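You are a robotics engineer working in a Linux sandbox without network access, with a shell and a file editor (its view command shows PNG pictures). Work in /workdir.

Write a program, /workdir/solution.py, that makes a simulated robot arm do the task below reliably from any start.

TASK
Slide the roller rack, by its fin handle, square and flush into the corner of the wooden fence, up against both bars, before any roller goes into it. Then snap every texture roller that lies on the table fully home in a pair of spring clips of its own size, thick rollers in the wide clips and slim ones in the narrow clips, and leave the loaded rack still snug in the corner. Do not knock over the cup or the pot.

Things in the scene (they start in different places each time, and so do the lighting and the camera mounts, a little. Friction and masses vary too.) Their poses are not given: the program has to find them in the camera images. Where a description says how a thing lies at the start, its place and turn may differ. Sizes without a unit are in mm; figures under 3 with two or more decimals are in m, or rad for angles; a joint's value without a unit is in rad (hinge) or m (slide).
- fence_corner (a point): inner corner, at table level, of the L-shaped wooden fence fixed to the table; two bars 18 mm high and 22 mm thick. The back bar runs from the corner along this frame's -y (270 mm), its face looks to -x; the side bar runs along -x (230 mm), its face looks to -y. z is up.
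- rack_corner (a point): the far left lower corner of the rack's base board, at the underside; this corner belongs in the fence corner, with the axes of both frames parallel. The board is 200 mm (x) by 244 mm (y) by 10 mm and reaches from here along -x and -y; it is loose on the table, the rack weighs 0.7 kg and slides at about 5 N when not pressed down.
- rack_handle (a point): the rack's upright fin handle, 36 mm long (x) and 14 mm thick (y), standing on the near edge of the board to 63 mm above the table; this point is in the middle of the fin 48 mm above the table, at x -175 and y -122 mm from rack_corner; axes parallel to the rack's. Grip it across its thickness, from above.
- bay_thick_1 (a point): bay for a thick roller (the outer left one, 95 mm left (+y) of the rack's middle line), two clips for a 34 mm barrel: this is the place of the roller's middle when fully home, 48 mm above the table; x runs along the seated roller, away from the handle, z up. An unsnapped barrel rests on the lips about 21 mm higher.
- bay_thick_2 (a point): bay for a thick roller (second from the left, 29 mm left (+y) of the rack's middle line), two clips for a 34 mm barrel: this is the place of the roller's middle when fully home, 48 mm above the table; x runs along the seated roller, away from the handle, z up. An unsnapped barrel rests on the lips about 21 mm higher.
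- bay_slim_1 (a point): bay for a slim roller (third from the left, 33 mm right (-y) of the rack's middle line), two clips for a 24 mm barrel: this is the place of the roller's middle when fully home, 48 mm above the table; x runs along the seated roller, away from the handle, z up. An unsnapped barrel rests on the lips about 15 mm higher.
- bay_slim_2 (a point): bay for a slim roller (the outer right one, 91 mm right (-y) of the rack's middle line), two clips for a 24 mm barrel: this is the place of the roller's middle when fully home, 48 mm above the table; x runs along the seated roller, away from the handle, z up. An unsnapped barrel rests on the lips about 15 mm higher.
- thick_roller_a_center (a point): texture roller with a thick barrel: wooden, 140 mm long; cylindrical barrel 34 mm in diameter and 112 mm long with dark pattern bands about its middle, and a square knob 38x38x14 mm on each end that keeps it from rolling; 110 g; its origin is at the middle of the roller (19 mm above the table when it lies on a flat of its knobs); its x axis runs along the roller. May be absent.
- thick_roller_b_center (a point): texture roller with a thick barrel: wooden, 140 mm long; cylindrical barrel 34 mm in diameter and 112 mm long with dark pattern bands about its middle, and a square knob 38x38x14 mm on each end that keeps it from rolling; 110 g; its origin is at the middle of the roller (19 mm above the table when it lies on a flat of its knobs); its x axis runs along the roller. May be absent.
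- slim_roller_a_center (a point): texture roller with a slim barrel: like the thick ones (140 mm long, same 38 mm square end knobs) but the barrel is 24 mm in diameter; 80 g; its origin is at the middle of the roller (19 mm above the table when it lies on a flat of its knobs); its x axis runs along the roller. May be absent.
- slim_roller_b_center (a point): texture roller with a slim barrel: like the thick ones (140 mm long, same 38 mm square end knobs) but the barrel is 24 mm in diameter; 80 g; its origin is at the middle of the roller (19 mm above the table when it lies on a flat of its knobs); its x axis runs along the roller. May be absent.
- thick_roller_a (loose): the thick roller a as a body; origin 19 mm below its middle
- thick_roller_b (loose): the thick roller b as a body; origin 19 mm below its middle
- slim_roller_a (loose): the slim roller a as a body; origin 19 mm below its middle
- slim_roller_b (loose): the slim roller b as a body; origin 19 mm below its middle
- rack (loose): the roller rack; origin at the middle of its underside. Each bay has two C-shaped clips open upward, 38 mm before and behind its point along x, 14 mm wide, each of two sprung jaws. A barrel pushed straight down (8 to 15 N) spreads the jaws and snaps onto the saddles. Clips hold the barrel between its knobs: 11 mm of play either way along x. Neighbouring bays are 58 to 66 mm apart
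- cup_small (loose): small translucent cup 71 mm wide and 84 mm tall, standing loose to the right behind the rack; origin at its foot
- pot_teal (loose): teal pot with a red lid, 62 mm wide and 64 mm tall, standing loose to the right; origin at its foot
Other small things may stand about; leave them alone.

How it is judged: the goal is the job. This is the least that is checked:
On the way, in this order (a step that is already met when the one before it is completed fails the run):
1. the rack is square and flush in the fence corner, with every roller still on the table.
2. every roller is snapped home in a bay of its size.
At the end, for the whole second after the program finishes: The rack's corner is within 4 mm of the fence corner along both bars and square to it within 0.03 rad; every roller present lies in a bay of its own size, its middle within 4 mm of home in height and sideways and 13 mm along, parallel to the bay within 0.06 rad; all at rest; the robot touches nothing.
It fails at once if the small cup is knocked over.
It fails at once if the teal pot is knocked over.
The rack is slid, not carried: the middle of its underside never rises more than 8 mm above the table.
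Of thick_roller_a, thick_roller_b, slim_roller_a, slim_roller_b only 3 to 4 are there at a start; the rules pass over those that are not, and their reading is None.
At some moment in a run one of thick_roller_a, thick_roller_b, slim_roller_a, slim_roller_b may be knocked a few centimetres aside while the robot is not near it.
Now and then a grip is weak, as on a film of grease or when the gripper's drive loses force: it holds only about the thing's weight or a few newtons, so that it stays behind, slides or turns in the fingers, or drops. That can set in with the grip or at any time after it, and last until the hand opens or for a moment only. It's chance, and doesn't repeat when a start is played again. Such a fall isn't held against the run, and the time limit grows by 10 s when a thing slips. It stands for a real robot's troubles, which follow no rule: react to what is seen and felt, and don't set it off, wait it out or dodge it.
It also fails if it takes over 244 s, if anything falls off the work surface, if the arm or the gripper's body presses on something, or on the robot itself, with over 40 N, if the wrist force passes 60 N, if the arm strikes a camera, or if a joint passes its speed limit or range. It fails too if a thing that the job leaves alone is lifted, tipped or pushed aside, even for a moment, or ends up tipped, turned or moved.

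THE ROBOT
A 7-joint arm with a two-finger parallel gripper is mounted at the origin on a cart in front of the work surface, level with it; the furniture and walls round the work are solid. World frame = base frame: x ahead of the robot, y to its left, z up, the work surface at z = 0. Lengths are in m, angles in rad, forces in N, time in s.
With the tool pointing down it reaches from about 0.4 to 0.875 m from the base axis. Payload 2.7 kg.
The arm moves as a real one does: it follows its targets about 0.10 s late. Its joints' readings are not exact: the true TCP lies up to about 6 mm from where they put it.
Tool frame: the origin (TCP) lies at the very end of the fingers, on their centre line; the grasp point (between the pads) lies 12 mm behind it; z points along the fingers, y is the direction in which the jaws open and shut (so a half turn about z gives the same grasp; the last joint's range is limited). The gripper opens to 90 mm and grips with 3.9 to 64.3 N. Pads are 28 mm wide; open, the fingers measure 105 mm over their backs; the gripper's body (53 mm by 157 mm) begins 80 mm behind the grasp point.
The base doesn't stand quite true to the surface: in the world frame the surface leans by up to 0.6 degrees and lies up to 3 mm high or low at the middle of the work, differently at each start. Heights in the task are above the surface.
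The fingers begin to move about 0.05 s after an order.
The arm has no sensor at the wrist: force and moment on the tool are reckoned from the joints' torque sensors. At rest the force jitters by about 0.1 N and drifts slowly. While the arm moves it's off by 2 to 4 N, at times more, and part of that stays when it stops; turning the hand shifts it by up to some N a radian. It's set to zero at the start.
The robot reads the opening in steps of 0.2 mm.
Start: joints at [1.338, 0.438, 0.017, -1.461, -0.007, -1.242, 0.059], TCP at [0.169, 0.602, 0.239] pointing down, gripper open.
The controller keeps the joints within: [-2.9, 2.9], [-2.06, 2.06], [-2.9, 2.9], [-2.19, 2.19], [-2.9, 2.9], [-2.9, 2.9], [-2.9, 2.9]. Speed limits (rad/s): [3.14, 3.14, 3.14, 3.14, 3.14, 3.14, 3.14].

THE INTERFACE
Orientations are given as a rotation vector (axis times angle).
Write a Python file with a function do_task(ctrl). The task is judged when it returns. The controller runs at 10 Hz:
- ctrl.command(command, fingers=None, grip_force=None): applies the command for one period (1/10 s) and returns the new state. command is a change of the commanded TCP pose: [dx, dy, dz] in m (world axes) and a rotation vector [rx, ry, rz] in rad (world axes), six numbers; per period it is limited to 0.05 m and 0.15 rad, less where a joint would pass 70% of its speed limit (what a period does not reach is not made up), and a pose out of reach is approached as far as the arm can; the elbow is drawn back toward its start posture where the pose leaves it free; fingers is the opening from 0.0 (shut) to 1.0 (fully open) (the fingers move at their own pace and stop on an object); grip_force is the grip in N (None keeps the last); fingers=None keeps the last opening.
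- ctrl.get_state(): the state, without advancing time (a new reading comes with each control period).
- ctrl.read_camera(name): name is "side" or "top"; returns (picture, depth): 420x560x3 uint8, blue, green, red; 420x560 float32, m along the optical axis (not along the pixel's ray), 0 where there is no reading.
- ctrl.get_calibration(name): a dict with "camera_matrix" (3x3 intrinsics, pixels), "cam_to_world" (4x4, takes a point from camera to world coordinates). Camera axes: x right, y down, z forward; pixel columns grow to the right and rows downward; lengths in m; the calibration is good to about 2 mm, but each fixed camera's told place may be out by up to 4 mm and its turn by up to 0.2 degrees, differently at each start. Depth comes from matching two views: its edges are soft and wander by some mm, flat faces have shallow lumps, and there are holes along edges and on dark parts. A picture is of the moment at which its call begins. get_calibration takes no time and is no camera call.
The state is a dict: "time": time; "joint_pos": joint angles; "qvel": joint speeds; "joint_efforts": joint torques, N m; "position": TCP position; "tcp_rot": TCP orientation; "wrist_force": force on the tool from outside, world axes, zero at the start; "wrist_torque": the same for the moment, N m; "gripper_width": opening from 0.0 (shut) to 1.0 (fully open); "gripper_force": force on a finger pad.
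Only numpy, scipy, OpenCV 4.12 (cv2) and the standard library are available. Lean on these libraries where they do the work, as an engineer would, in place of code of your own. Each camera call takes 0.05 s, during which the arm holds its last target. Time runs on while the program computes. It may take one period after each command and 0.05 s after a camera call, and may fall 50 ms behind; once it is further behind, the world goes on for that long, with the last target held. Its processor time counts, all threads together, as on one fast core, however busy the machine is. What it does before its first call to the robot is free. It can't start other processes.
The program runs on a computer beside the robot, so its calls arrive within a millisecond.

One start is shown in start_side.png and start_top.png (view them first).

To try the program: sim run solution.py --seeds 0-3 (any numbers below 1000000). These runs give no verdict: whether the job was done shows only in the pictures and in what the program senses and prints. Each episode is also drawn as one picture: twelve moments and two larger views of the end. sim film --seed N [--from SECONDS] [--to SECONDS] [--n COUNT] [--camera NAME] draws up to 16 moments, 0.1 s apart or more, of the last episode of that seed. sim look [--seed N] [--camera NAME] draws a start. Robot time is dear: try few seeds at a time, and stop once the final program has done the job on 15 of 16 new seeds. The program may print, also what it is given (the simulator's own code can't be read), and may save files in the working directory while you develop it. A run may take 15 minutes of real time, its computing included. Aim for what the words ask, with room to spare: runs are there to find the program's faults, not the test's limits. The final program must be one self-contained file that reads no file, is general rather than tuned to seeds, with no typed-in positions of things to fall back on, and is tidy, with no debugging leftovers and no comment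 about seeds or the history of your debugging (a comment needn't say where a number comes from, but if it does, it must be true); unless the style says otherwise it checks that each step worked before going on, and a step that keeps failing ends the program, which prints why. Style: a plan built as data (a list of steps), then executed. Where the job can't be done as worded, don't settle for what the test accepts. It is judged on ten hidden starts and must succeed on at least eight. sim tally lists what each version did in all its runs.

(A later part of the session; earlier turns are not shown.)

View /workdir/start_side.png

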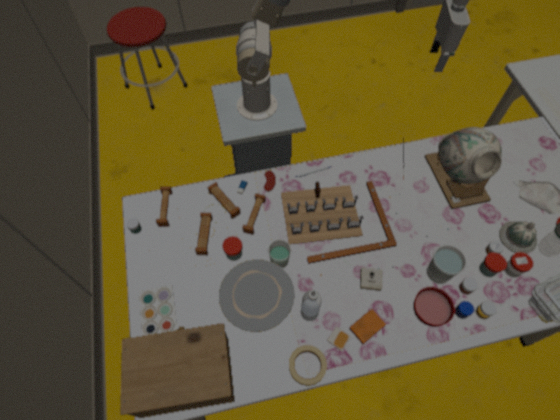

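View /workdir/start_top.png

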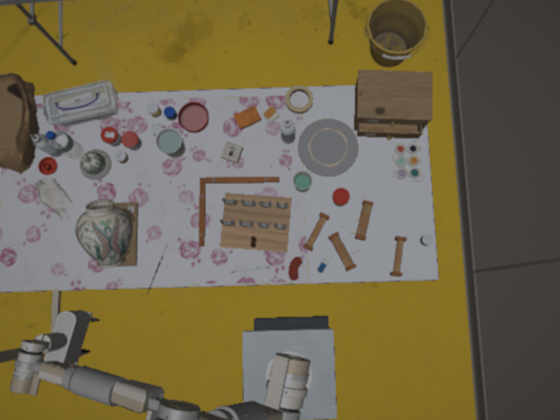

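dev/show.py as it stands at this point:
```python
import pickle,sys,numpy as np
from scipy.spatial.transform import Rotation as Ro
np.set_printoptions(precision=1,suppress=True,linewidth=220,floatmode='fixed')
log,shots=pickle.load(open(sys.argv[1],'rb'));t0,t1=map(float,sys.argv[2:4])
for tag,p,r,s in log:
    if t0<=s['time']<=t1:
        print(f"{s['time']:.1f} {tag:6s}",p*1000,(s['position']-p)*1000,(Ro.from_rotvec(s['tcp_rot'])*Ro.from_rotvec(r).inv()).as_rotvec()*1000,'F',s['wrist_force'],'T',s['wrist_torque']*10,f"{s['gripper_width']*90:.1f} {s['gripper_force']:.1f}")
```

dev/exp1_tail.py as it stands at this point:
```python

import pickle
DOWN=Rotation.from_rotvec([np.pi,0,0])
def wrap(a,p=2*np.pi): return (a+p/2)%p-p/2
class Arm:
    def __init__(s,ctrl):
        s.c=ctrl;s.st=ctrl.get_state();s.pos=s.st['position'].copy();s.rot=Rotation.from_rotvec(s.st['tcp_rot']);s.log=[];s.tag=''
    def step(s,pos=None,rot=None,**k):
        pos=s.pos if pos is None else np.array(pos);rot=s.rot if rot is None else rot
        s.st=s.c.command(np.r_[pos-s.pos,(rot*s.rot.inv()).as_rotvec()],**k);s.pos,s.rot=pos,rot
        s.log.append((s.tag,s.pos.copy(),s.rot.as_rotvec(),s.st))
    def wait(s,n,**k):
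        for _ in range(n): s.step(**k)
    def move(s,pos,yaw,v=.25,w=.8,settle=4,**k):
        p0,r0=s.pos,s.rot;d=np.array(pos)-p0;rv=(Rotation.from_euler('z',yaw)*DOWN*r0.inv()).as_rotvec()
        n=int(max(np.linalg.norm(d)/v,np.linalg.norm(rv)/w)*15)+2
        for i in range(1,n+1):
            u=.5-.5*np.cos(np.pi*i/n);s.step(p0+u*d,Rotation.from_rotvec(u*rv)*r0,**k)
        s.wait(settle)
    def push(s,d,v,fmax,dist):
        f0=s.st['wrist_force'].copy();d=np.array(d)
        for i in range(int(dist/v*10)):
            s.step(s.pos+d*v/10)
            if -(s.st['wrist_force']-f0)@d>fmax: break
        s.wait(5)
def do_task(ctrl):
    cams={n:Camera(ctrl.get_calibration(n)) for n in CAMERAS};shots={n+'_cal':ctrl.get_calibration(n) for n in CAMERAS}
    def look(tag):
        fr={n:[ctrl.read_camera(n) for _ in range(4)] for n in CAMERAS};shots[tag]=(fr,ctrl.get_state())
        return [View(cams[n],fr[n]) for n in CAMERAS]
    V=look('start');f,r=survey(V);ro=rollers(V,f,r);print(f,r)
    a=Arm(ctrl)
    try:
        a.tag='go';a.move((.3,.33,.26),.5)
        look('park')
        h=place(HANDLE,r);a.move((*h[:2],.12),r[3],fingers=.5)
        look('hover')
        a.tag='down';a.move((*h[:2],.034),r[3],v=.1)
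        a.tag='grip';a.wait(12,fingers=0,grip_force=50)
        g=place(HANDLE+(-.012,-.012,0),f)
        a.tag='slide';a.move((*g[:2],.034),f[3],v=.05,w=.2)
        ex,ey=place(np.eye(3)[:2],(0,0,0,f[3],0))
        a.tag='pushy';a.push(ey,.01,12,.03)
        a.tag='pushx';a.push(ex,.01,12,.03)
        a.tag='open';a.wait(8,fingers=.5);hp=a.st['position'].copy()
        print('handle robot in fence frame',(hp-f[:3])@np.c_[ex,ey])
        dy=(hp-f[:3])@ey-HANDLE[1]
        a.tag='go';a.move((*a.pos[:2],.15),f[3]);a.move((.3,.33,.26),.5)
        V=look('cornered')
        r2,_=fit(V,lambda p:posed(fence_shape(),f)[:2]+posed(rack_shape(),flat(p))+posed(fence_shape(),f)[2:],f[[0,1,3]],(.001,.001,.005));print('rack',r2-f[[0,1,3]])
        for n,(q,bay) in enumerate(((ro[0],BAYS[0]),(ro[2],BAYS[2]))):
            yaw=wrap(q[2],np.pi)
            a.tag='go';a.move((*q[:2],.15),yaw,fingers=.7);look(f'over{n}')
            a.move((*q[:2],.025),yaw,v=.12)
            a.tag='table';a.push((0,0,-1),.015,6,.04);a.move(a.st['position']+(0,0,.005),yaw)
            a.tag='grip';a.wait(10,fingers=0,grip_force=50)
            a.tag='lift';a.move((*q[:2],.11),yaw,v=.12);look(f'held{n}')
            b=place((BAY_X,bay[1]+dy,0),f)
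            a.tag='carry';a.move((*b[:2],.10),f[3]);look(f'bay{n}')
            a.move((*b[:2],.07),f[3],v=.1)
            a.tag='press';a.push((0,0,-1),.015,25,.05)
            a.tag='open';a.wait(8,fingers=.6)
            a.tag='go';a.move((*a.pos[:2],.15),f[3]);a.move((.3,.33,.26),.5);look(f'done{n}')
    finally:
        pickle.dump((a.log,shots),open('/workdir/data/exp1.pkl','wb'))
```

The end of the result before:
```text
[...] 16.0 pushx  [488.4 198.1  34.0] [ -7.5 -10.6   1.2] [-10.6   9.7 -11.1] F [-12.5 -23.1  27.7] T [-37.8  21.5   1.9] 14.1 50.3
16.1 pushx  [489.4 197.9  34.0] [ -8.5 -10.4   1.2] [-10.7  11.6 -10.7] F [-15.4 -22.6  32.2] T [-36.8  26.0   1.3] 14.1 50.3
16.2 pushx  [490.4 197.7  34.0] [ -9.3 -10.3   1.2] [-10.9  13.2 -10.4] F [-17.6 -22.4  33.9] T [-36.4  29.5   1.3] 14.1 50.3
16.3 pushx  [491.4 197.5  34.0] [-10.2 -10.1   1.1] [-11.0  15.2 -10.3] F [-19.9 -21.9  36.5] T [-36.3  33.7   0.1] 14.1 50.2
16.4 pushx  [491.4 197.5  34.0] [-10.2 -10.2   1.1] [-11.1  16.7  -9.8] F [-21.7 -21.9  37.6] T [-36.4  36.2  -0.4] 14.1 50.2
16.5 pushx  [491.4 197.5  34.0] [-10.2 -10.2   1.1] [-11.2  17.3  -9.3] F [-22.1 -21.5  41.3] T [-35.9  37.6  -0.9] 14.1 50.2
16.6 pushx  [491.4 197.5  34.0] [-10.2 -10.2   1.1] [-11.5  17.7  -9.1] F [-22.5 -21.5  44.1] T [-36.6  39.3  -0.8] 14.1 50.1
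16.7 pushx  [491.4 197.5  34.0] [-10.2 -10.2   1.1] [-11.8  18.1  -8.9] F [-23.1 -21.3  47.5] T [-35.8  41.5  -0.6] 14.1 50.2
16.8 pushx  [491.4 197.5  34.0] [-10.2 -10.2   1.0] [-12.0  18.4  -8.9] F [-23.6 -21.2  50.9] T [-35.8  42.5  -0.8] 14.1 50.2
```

```bash
cd /workdir; python3 - <<'E'
import pickle,numpy as np
np.set_printoptions(precision=2,suppress=True,linewidth=220,floatmode='fixed')
log,shots=pickle.load(open('data/exp1.pkl','rb'))
q0=[s for *_,s in log if s['time']>9.05][0]['joint_pos'];print(q0)
for tag,p,r,s in log:
    t=s['time']
    if 8.6<t<11 or 11.7<t<13.4 or 14.5<t:
        print(f"{t:.1f} {tag:6s}",(s['joint_pos']-q0)*1000,s['joint_efforts'],s['wrist_force'],((s['position']-p)*1000))
import cv2
im=[np.hstack([np.mean([f[0] for f in shots[k][0][n]],0) for n in('top','side')]) for k in('park','hover')]
cv2.imwrite('v.png',cv2.resize(np.vstack(im),None,fx=1.6,fy=1.6,interpolation=cv2.INTER_CUBIC).clip(0,255).astype('u1'))
E
```

View /workdir/v.png

```text
[ 0.58  0.48 -0.25 -2.03  0.19 -0.66  0.27]
8.7 down   [ 1.91 -1.75 -2.39  0.81 -0.53 -3.44  0.48] [ -3.61 -14.89   6.08   1.92   1.93   0.83  -0.50] [ 2.60 -4.13  0.45] [0.02 0.30 2.04]
8.8 down   [ 0.91 -0.04 -1.23  0.07  0.00 -0.65  0.00] [ -3.64 -14.26   6.14   1.66   1.97   0.73  -0.58] [ 2.99 -4.11  0.35] [0.10 0.34 0.97]
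8.9 down   [ 0.56 -0.00 -0.79  0.00 -0.00 -0.10  0.00] [ -3.89 -14.66   6.18   1.44   1.80   0.66  -0.45] [ 2.73 -4.00  0.38] [0.22 0.42 0.90]
9.0 down   [ 0.30 -0.00 -0.41 -0.00  0.00 -0.02  0.00] [ -3.91 -15.17   6.39   1.35   1.56   0.82  -0.33] [ 2.71 -4.15  0.49] [0.23 0.51 0.86]
9.1 down   [0.00 0.00 0.00 0.00 0.00 0.00 0.00] [ -3.77 -15.83   6.34   1.35   1.45   0.89  -0.15] [ 2.59 -4.12  0.44] [0.22 0.59 0.83]
9.2 grip   [-0.33 -0.00  0.41  0.00  0.00  0.02 -0.00] [ -3.83 -16.40   6.39   1.09   1.28   0.80  -0.03] [ 2.65 -4.32  0.47] [0.22 0.66 0.79]
9.3 grip   [-0.66 -0.00  0.82 -0.00 -0.00  0.05 -0.00] [ -3.79 -17.04   6.41   0.80   0.90   0.84   0.11] [ 2.68 -4.37  0.63] [0.23 0.72 0.75]
9.4 grip   [-0.99 -0.00  1.22  0.00  0.00  0.09  0.69] [ -3.77 -17.96   6.33   0.39   0.59   0.82   0.14] [ 2.86 -4.33  0.44] [0.23 0.78 0.72]
9.5 grip   [-1.59 -0.12  1.31 -0.49  0.06  0.11  2.79] [ -3.35 -18.76   7.00   0.83   0.02   0.79  -0.28] [ 2.03 -4.14  7.82] [0.03 0.46 0.64]
9.6 grip   [-1.63 -0.12  1.32 -0.48  0.08  0.09  2.79] [ -4.02 -19.01   7.51   0.82  -0.11   0.78  -0.21] [ 1.85 -3.57  8.34] [0.03 0.46 0.64]
9.7 grip   [-1.69 -0.13  1.36 -0.48  0.10  0.08  2.79] [ -4.34 -19.37   7.65   0.80  -0.14   0.78  -0.21] [ 1.53 -3.19  8.75] [0.03 0.45 0.64]
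9.8 grip   [-2.17 -0.18  1.83 -0.47  0.01 -0.03  2.79] [ -3.54 -19.49   7.61   0.61  -0.23   0.85  -0.04] [ 0.69 -4.79 13.04] [0.02 0.47 0.62]
9.9 grip   [-2.48 -0.21  2.10 -0.46  0.01 -0.10  2.79] [ -3.62 -19.70   7.84   0.43  -0.41   0.89   0.02] [-0.20 -4.88 15.78] [0.02 0.47 0.62]
10.0 grip   [-2.75 -0.24  2.33 -0.45 -0.01 -0.17  3.09] [ -3.71 -19.93   8.05   0.49  -0.50   0.88   0.03] [-0.81 -5.37 18.14] [0.02 0.47 0.61]
10.1 grip   [-3.00 -0.27  2.55 -0.44 -0.02 -0.22  3.27] [ -3.82 -20.21   8.04   0.40  -0.64   1.00   0.02] [-1.61 -5.45 20.41] [0.02 0.47 0.61]
10.2 grip   [-3.25 -0.30  2.77 -0.43 -0.03 -0.28  3.44] [ -3.88 -20.46   8.32   0.31  -0.70   0.89  -0.06] [-2.18 -5.61 22.47] [0.02 0.47 0.60]
10.3 grip   [-3.50 -0.33  2.99 -0.42 -0.05 -0.34  3.61] [ -3.74 -20.67   8.47   0.09  -0.80   0.86  -0.02] [-2.74 -5.79 24.65] [0.02 0.47 0.60]
10.4 slide  [-3.68 -0.35  3.16 -0.41 -0.08 -0.39  4.05] [ -3.71 -19.69   8.71   0.77  -0.92   0.85   0.12] [-3.21 -6.03 26.22] [-0.31  0.14  0.59]
10.5 slide  [-3.68 -0.35  3.34 -0.42 -0.58 -0.42  5.68] [ -2.45 -16.16   8.27   3.38  -0.66   0.53   0.27] [-3.60 -5.60 26.89] [-1.27 -0.86  0.59]
10.6 slide  [-3.67 -0.36  3.55 -0.43 -1.14 -0.46  8.90] [ 0.44 -9.55  8.39  8.21 -0.43 -0.10  0.50] [-3.69 -6.06 27.85] [-2.84 -2.48  0.59]
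10.7 slide  [-3.66  0.19  4.07  0.82 -1.37 -1.18 15.78] [ 4.17 -5.62  6.97 11.25 -0.14 -0.64  0.59] [-2.60 -5.36 17.81] [-4.56 -4.21  0.63]
10.8 slide  [-3.63  3.05  4.29  5.95 -1.29 -6.08 25.60] [ 8.57 -5.60  7.52 12.37  0.08  0.33  0.53] [-5.87 -4.93 19.20] [-6.08 -6.06  0.63]
10.9 slide  [ -2.71   7.29   4.18  13.42  -1.38 -10.84  38.48] [ 8.88 -5.65  7.51 13.11  0.38  0.75  0.30] [-6.73 -7.67 21.60] [-6.80 -7.61  0.65]
11.8 slide  [  8.05  48.19  16.61  91.69  -5.95 -44.36 163.20] [  5.11 -10.09  10.80  12.19  -0.18   0.10  -0.20] [ -1.89 -10.70  16.04] [-3.32 -7.06  1.00]
11.9 slide  [  8.03  49.17  20.09  94.52  -8.90 -44.34 170.14] [  0.79 -11.06  11.23  11.23  -0.11  -0.57  -0.38] [  1.08 -11.09  12.99] [-2.40 -5.45  1.03]
12.0 slide  [  7.59  49.24  23.95  95.72 -12.14 -44.30 174.62] [ -0.95 -13.03  11.25  10.28   0.05  -0.61  -0.23] [  2.00 -11.25  14.50] [-1.93 -3.89  1.04]
12.1 slide  [  5.53  49.02  27.12  95.93 -15.60 -45.26 177.81] [ -0.85 -15.65  12.52   9.62   0.16   0.06  -0.39] [ -1.86 -11.26  28.98] [-1.93 -3.85  1.00]
12.2 slide  [  3.13  48.90  30.36  96.42 -18.79 -46.85 180.62] [ -1.19 -18.18  12.96   8.15   0.11   0.74  -0.26] [ -4.27 -11.20  37.34] [-1.94 -3.86  0.98]
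12.3 slide  [  0.68  48.72  33.61  96.81 -21.84 -48.27 183.30] [ -1.84 -18.84  13.35   6.77   0.15   1.44  -0.39] [ -6.81 -10.90  45.18] [-1.95 -3.87  0.95]
12.4 pushy  [ -1.70  48.20  36.92  96.70 -25.00 -48.89 186.30] [ -1.07 -19.00  13.69   6.96   0.21   1.72  -0.29] [ -7.68 -12.44  43.47] [-2.13 -4.85  0.96]
12.5 pushy  [ -3.43  47.86  39.84  96.68 -28.67 -49.57 190.14] [ -0.45 -18.49  14.80   7.48   0.64   1.79  -0.29] [ -7.52 -14.21  44.44] [-2.31 -5.84  0.96]
12.6 pushy  [ -4.98  47.55  42.60  96.65 -32.30 -50.22 194.16] [  0.26 -18.25  15.59   8.00   0.74   2.01  -0.33] [ -7.58 -15.81  45.22] [-2.49 -6.83  0.95]
12.7 pushy  [ -6.50  47.25  45.30  96.63 -35.87 -50.87 198.16] [  0.81 -17.97  16.48   8.76   1.06   2.17  -0.32] [ -7.88 -17.32  45.92] [-2.67 -7.81  0.95]
12.8 pushy  [ -7.99  46.97  47.96  96.61 -39.38 -51.53 202.12] [  1.51 -17.71  17.31   9.14   1.26   2.17  -0.22] [ -7.96 -18.72  46.93] [-2.85 -8.80  0.94]
12.9 pushy  [ -9.44  46.69  50.56  96.58 -42.82 -52.17 206.03] [  2.27 -17.29  18.36   9.99   1.55   2.41  -0.24] [ -8.08 -20.44  47.88] [-3.04 -9.79  0.94]
13.0 pushy  [-10.86  46.44  53.10  96.57 -46.22 -52.81 209.89] [  3.01 -16.92  19.27  10.69   1.93   2.58  -0.19] [ -8.07 -22.28  48.69] [ -3.22 -10.78   0.93]
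13.1 pushy  [-12.01  46.54  56.63  97.83 -47.86 -52.26 215.12] [  2.70 -17.46  17.79   8.70   1.36   2.38  -0.48] [ -2.09 -18.42  36.82] [ -2.68 -10.34   0.95]
13.2 pushy  [-12.77  46.65  61.60  99.79 -48.83 -51.66 219.55] [  2.11 -17.52  15.85   7.56   0.86   2.25  -0.57] [  1.31 -15.52  28.87] [-2.07 -8.59  1.01]
13.3 pushy  [-13.37  46.64  65.67 100.91 -51.24 -51.43 223.37] [  2.30 -17.93  16.16   8.27   1.14   2.25  -0.59] [  0.92 -16.72  29.09] [-1.82 -7.80  1.03]
14.6 pushy  [-22.40  46.61  99.24 108.32 -82.28 -54.25 268.47] [  4.49 -15.01  19.52  11.48   1.91   1.71  -0.39] [ -3.26 -23.22  34.59] [ -1.33 -10.92   1.12]
14.7 pushy  [-23.21  46.62 100.96 108.57 -84.83 -55.11 271.59] [  5.03 -14.73  20.20  12.27   2.15   1.80  -0.25] [ -3.35 -25.11  33.95] [ -1.50 -11.87   1.12]
14.8 pushy  [-24.18  46.60 102.70 108.76 -87.17 -55.93 274.27] [  5.24 -15.52  20.81  12.20   2.30   2.07  -0.33] [ -3.94 -25.85  35.46] [ -1.51 -11.87   1.12]
14.9 pushy  [-25.62  46.52 104.63 108.94 -88.89 -56.76 276.05] [  5.06 -16.83  20.85  11.49   2.31   2.40  -0.37] [ -5.28 -25.78  40.62] [ -1.52 -11.88   1.10]
15.0 pushy  [-27.09  46.44 106.56 109.12 -90.53 -57.59 277.59] [  4.80 -17.98  20.99  10.93   2.25   2.80  -0.36] [ -6.63 -25.61  45.49] [ -1.52 -11.89   1.08]
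15.1 pushy  [-28.50  46.35 108.41 109.27 -92.12 -58.34 279.04] [  4.61 -17.77  21.22  10.27   2.40   3.09  -0.27] [ -7.52 -25.54  49.08] [ -1.53 -11.89   1.07]
15.2 pushy  [-29.99  46.05 110.30 109.16 -93.55 -58.67 280.39] [  4.84 -18.52  21.25   9.82   2.26   3.37  -0.39] [ -8.40 -26.46  45.95] [ -1.53 -11.89   1.09]
15.3 pushx  [-31.65  45.84 112.29 109.18 -94.87 -59.25 281.49] [  4.24 -17.31  21.21  10.83   2.12   3.43  -0.35] [ -9.05 -25.91  48.42] [ -2.52 -11.72   1.08]
15.4 pushx  [-33.92  45.72 114.69 109.52 -95.89 -60.43 282.11] [  3.95 -15.28  20.66  11.91   2.03   3.77  -0.39] [-10.68 -25.24  49.36] [ -3.52 -11.56   1.08]
15.5 pushx  [-36.44  45.74 117.23 110.22 -96.74 -62.22 282.60] [  3.41 -13.57  20.05  13.33   1.72   4.11  -0.42] [-12.45 -25.04  48.02] [ -4.51 -11.38   1.08]
15.6 pushx  [-38.94  45.77 119.76 110.90 -97.59 -64.00 283.06] [  3.14 -11.69  19.61  14.40   1.48   4.32  -0.38] [-14.22 -24.94  46.95] [ -5.51 -11.21   1.09]
15.7 pushx  [-41.59  46.00 122.34 112.03 -99.60 -64.35 282.87] [ 3.31 -9.87 18.52 14.13  1.75  4.00 -0.33] [ -8.32 -23.65  31.91] [ -5.69 -11.03   1.14]
15.8 pushx  [ -44.29   45.95  125.02  112.52 -101.13  -64.64  282.76] [ 2.69 -8.24 18.06 16.06  1.69  3.67 -0.32] [-11.51 -23.85  35.02] [ -6.24 -10.88   1.14]
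15.9 pushx  [ -46.76   46.02  127.45  113.22 -102.48  -65.42  282.65] [ 2.22 -6.33 17.30 17.30  1.58  3.82 -0.13] [-12.11 -23.68  31.33] [ -6.86 -10.73   1.16]
16.0 pushx  [ -49.26   46.08  129.92  113.92 -103.81  -66.32  282.56] [ 1.79 -4.52 16.54 18.32  1.34  3.86 -0.17] [-12.46 -23.12  27.72] [ -7.51 -10.58   1.17]
16.1 pushx  [ -51.64   46.48  132.26  115.12 -104.68  -68.74  282.60] [ 1.21 -4.86 16.18 18.71  1.12  4.49 -0.10] [-15.42 -22.56  32.23] [ -8.45 -10.43   1.16]
16.2 pushx  [ -53.95   46.95  134.44  116.44 -105.63  -70.96  282.60] [ 0.64 -4.26 15.81 19.14  1.12  5.03 -0.07] [-17.63 -22.44  33.87] [ -9.26 -10.30   1.15]
16.3 pushx  [ -56.24   47.44  136.64  117.72 -106.28  -73.51  282.68] [ 0.10 -3.35 15.48 19.66  0.74  5.52 -0.02] [-19.94 -21.94  36.51] [-10.23 -10.14   1.13]
16.4 pushx  [ -58.27   47.70  138.69  118.62 -107.14  -75.39  282.71] [ 0.25 -3.40 15.28 20.06  0.57  5.99  0.10] [-21.75 -21.90  37.59] [-10.19 -10.16   1.12]
16.5 pushx  [ -59.56   47.65  140.27  118.78 -108.23  -76.06  283.04] [-0.07 -4.45 15.47 19.58  0.55  6.11  0.19] [-22.08 -21.54  41.26] [-10.19 -10.16   1.11]
16.6 pushx  [ -60.60   47.61  141.72  118.84 -109.51  -76.58  284.03] [-0.33 -5.24 15.52 19.12  0.50  6.40  0.27] [-22.47 -21.53  44.07] [-10.21 -10.17   1.08]
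16.7 pushx  [ -61.61   47.57  143.07  118.90 -110.70  -77.01  284.93] [-0.46 -5.93 15.55 18.80  0.64  6.57  0.33] [-23.12 -21.34  47.51] [-10.20 -10.18   1.06]
16.8 pushx  [ -62.58   47.50  144.38  118.94 -111.80  -77.45  285.93] [-0.61 -6.86 15.71 18.52  0.39  6.77  0.27] [-23.63 -21.25  50.94] [-10.20 -10.18   1.05]
```

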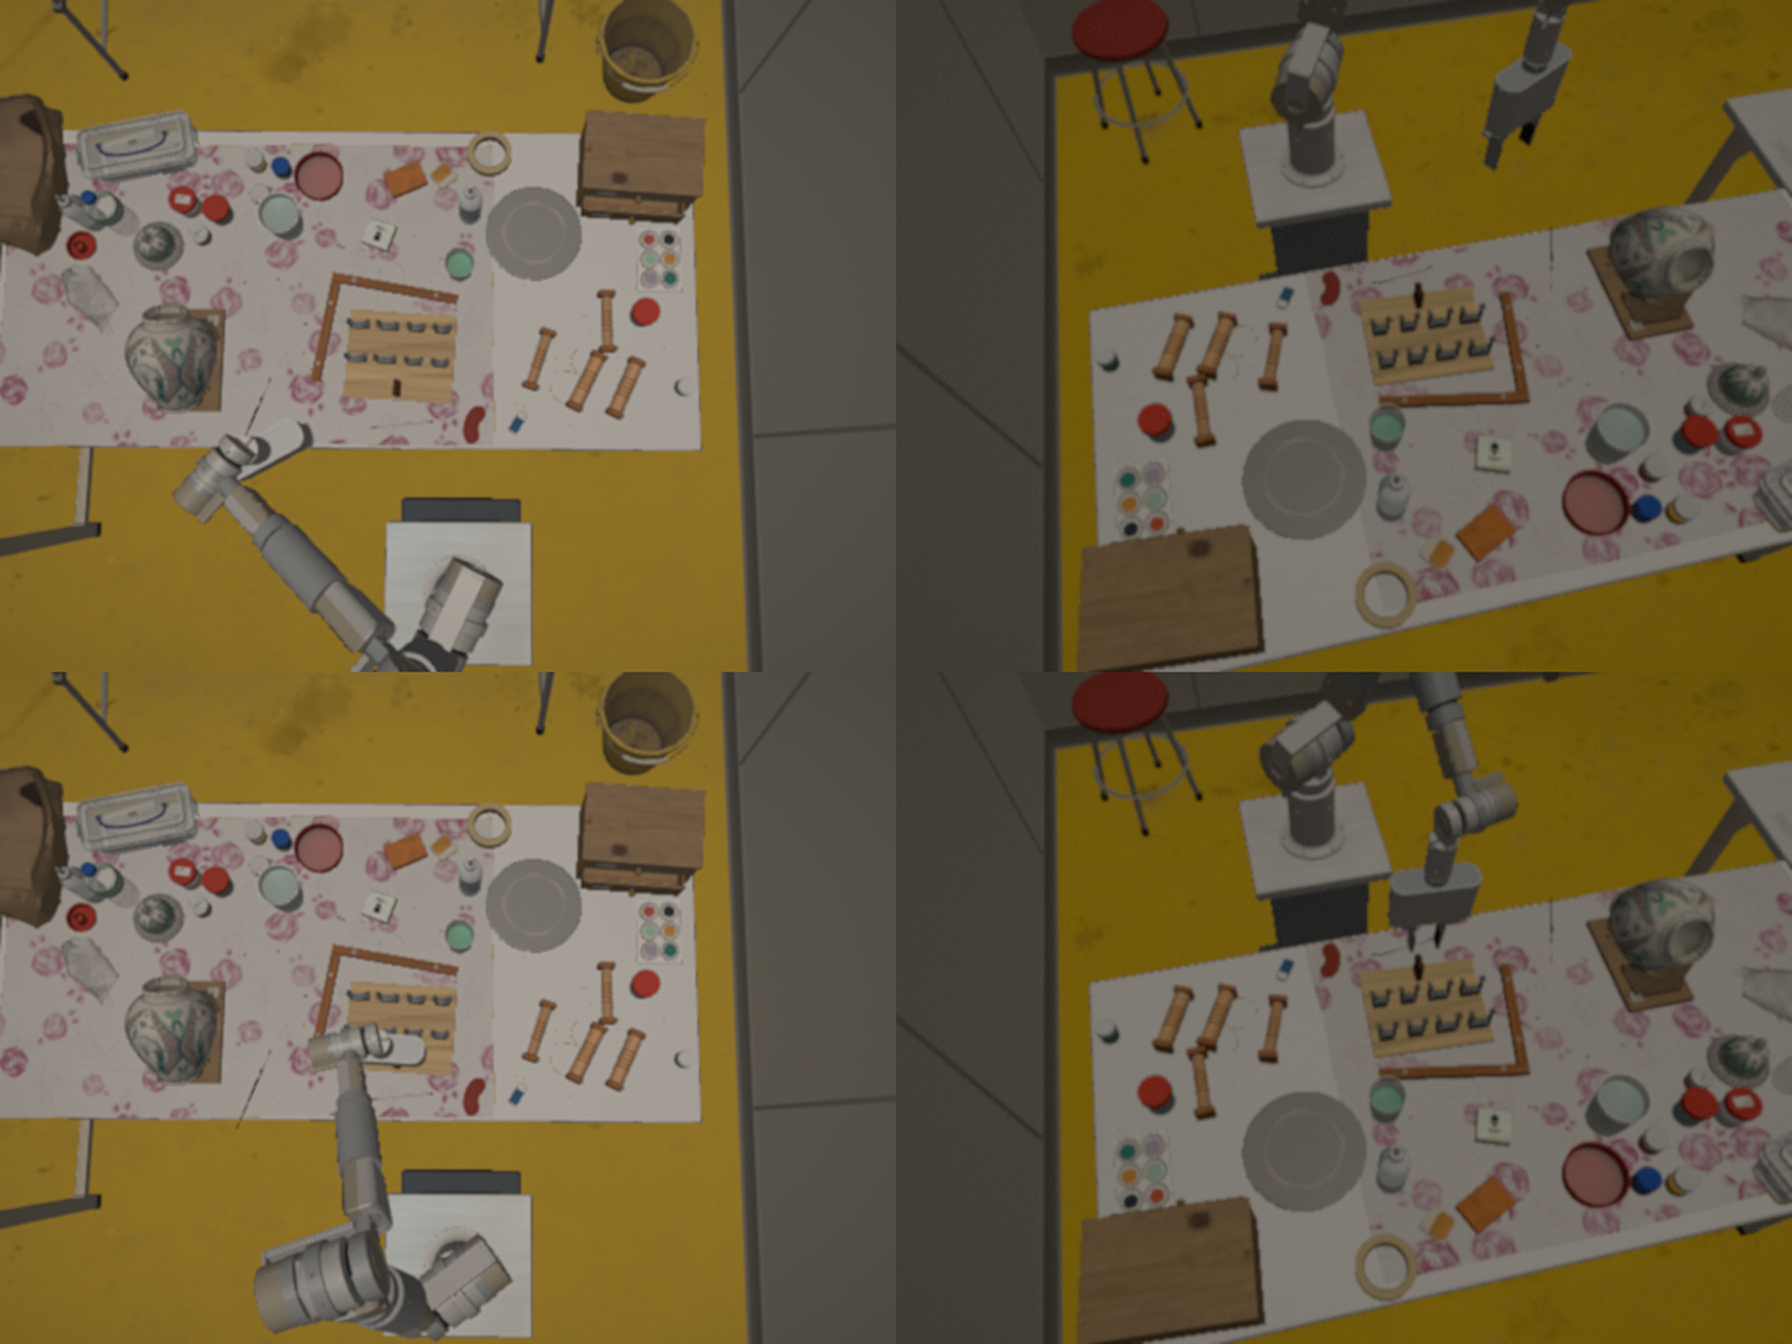

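```bash
cd /workdir; python3 - <<'E'
s=open('dev/exp1_tail.py').read()
s=s.replace("s.log=[];s.tag=''","s.log=[];s.tag='';s.fl=None")
s=s.replace("        s.st=s.c.command(","""        if s.fl is not None:
            z0,f0=s.fl;pos=pos.copy()
            pos[2]=np.clip(s.pos[2]+np.clip(5e-5*(s.st['wrist_force'][2]-f0-2),-4e-4,1e-3),z0-.003,z0+.003)
        s.st=s.c.command(""")
s=s.replace("""        s.wait(5)
""","""        s.step(np.r_[s.pos[:2],s.st['position'][2]+back],**k)
""").replace("fmax,dist):","fmax,dist,back=.002,**k):")
s=s.replace("a.tag='grip';a.wait(12,fingers=0,grip_force=50)","a.fl=(a.st['position'][2],a.st['wrist_force'][2]);a.step(np.r_[a.pos[:2],a.fl[0]]);a.tag='grip';a.wait(8,fingers=0,grip_force=40)")
s=s.replace("""        a.tag='pushy';a.push(ey,.01,12,.03)
        a.tag='pushx';a.push(ex,.01,12,.03)
""","""        for tag,lead in (('pushy',.009*ey),('pushxy',.005*ey+.011*ex),('pushyx',.009*ey+.009*ex),('relax',.002*ey+.002*ex)):
            a.tag=tag
            for i in range(20 if tag!='relax' else 6):
                d=a.st['position']+lead-a.pos;d[2]=0;a.step(a.pos+d*min(1,.002/np.linalg.norm(d)))
        hp=a.st['position'].copy()
""")
s=s.replace("a.wait(8,fingers=.5);hp=a.st['position'].copy()","a.wait(8,fingers=.5);a.fl=None")
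s=s.replace("a.push((0,0,-1),.015,6,.04);a.move(a.st['position']+(0,0,.005),yaw)","a.push((0,0,-1),.015,6,.04,back=.005);a.wait(4)")
s=s.replace("a.wait(10,fingers=0,grip_force=50)","a.wait(8,fingers=0,grip_force=30)").replace("a.push((0,0,-1),.015,25,.05)","a.push((0,0,-1),.015,25,.05,fingers=.6)")
s=s.replace("exp1.pkl","exp2.pkl")
open('dev/exp2_tail.py','w').write(s)
E
cat dev/p1.py dev/exp2_tail.py > dev/exp2.py; sim run dev/exp2.py --seeds 0-0;  python3 dev/show.py data/exp2.pkl 9 100 | grep -v -e ' go ' -e carry | cut -c1-150 > log.txt; head -130 log.txt
```

```bash
cd /workdir; tail -n +131 log.txt
```

```text
seed 0: stopped at 71.58 s: the program stopped with an error, or used up its computing time (71.58 s, 1.68 s of it while the program computed)
  peaks (forces smoothed over 0.04 s; joint_speed as a share of its limit): {'wrist_N': 32.26, 'joint_speed': 0.18}
  printed:
    Traceback (most recent call last):
      File "/workdir/dev/exp2.py", line 256, in do_task
        pickle.dump((a.log,shots),open('/workdir/data/exp2.pkl','wb'))
        ~~~~~~~~~~~^^^^^^^^^^^^^^^^^^^^^^^^^^^^^^^^^^^^^^^^^^^^^^^^^^^
    OSError: [Errno 27] File too large
       0.8 [ 0.447      -0.366       2.72271363] [ 0.44700605 -0.3675055   2.71242606  0.0144829 ] 0.027
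       0.73 [ 0.459      -0.279       2.72271363] [ 0.46314384 -0.2817733   2.67625249  0.01434109] 0.044
       0.67 [ 0.51       -0.174       2.82743339] [ 0.51045499 -0.17516466  2.82097776  0.01003965] 0.023
       0.66 [ 0.597 -0.33   0.   ] [ 0.59629773 -0.32849435 -0.0016743   0.01001008] 0.05
       0.51 [0.915      0.108      1.57079633] [0.94064516 0.10227259 1.94781217 0.0275327 ] 0.068
    [ 0.68388565  0.27514513  0.         -0.17535184  0.        ] [ 0.62430437  0.25228741  0.         -0.05912584  0.        ]
    handle robot in fence frame [-0.1718294  -0.12137661]
    rack [-1.78029578e-05  9.06587112e-04  8.86415630e-04]
seed 0 drawn, picture: /workdir/pics/film_10_0.png
1 run
Traceback (most recent call last):
  File "/workdir/dev/show.py", line 4, in <module>
    log,shots=pickle.load(open(sys.argv[1],'rb'));t0,t1=map(float,sys.argv[2:4])
              ~~~~~~~~~~~^^^^^^^^^^^^^^^^^^^^^^^^
_pickle.UnpicklingError: pickle data was truncated
```

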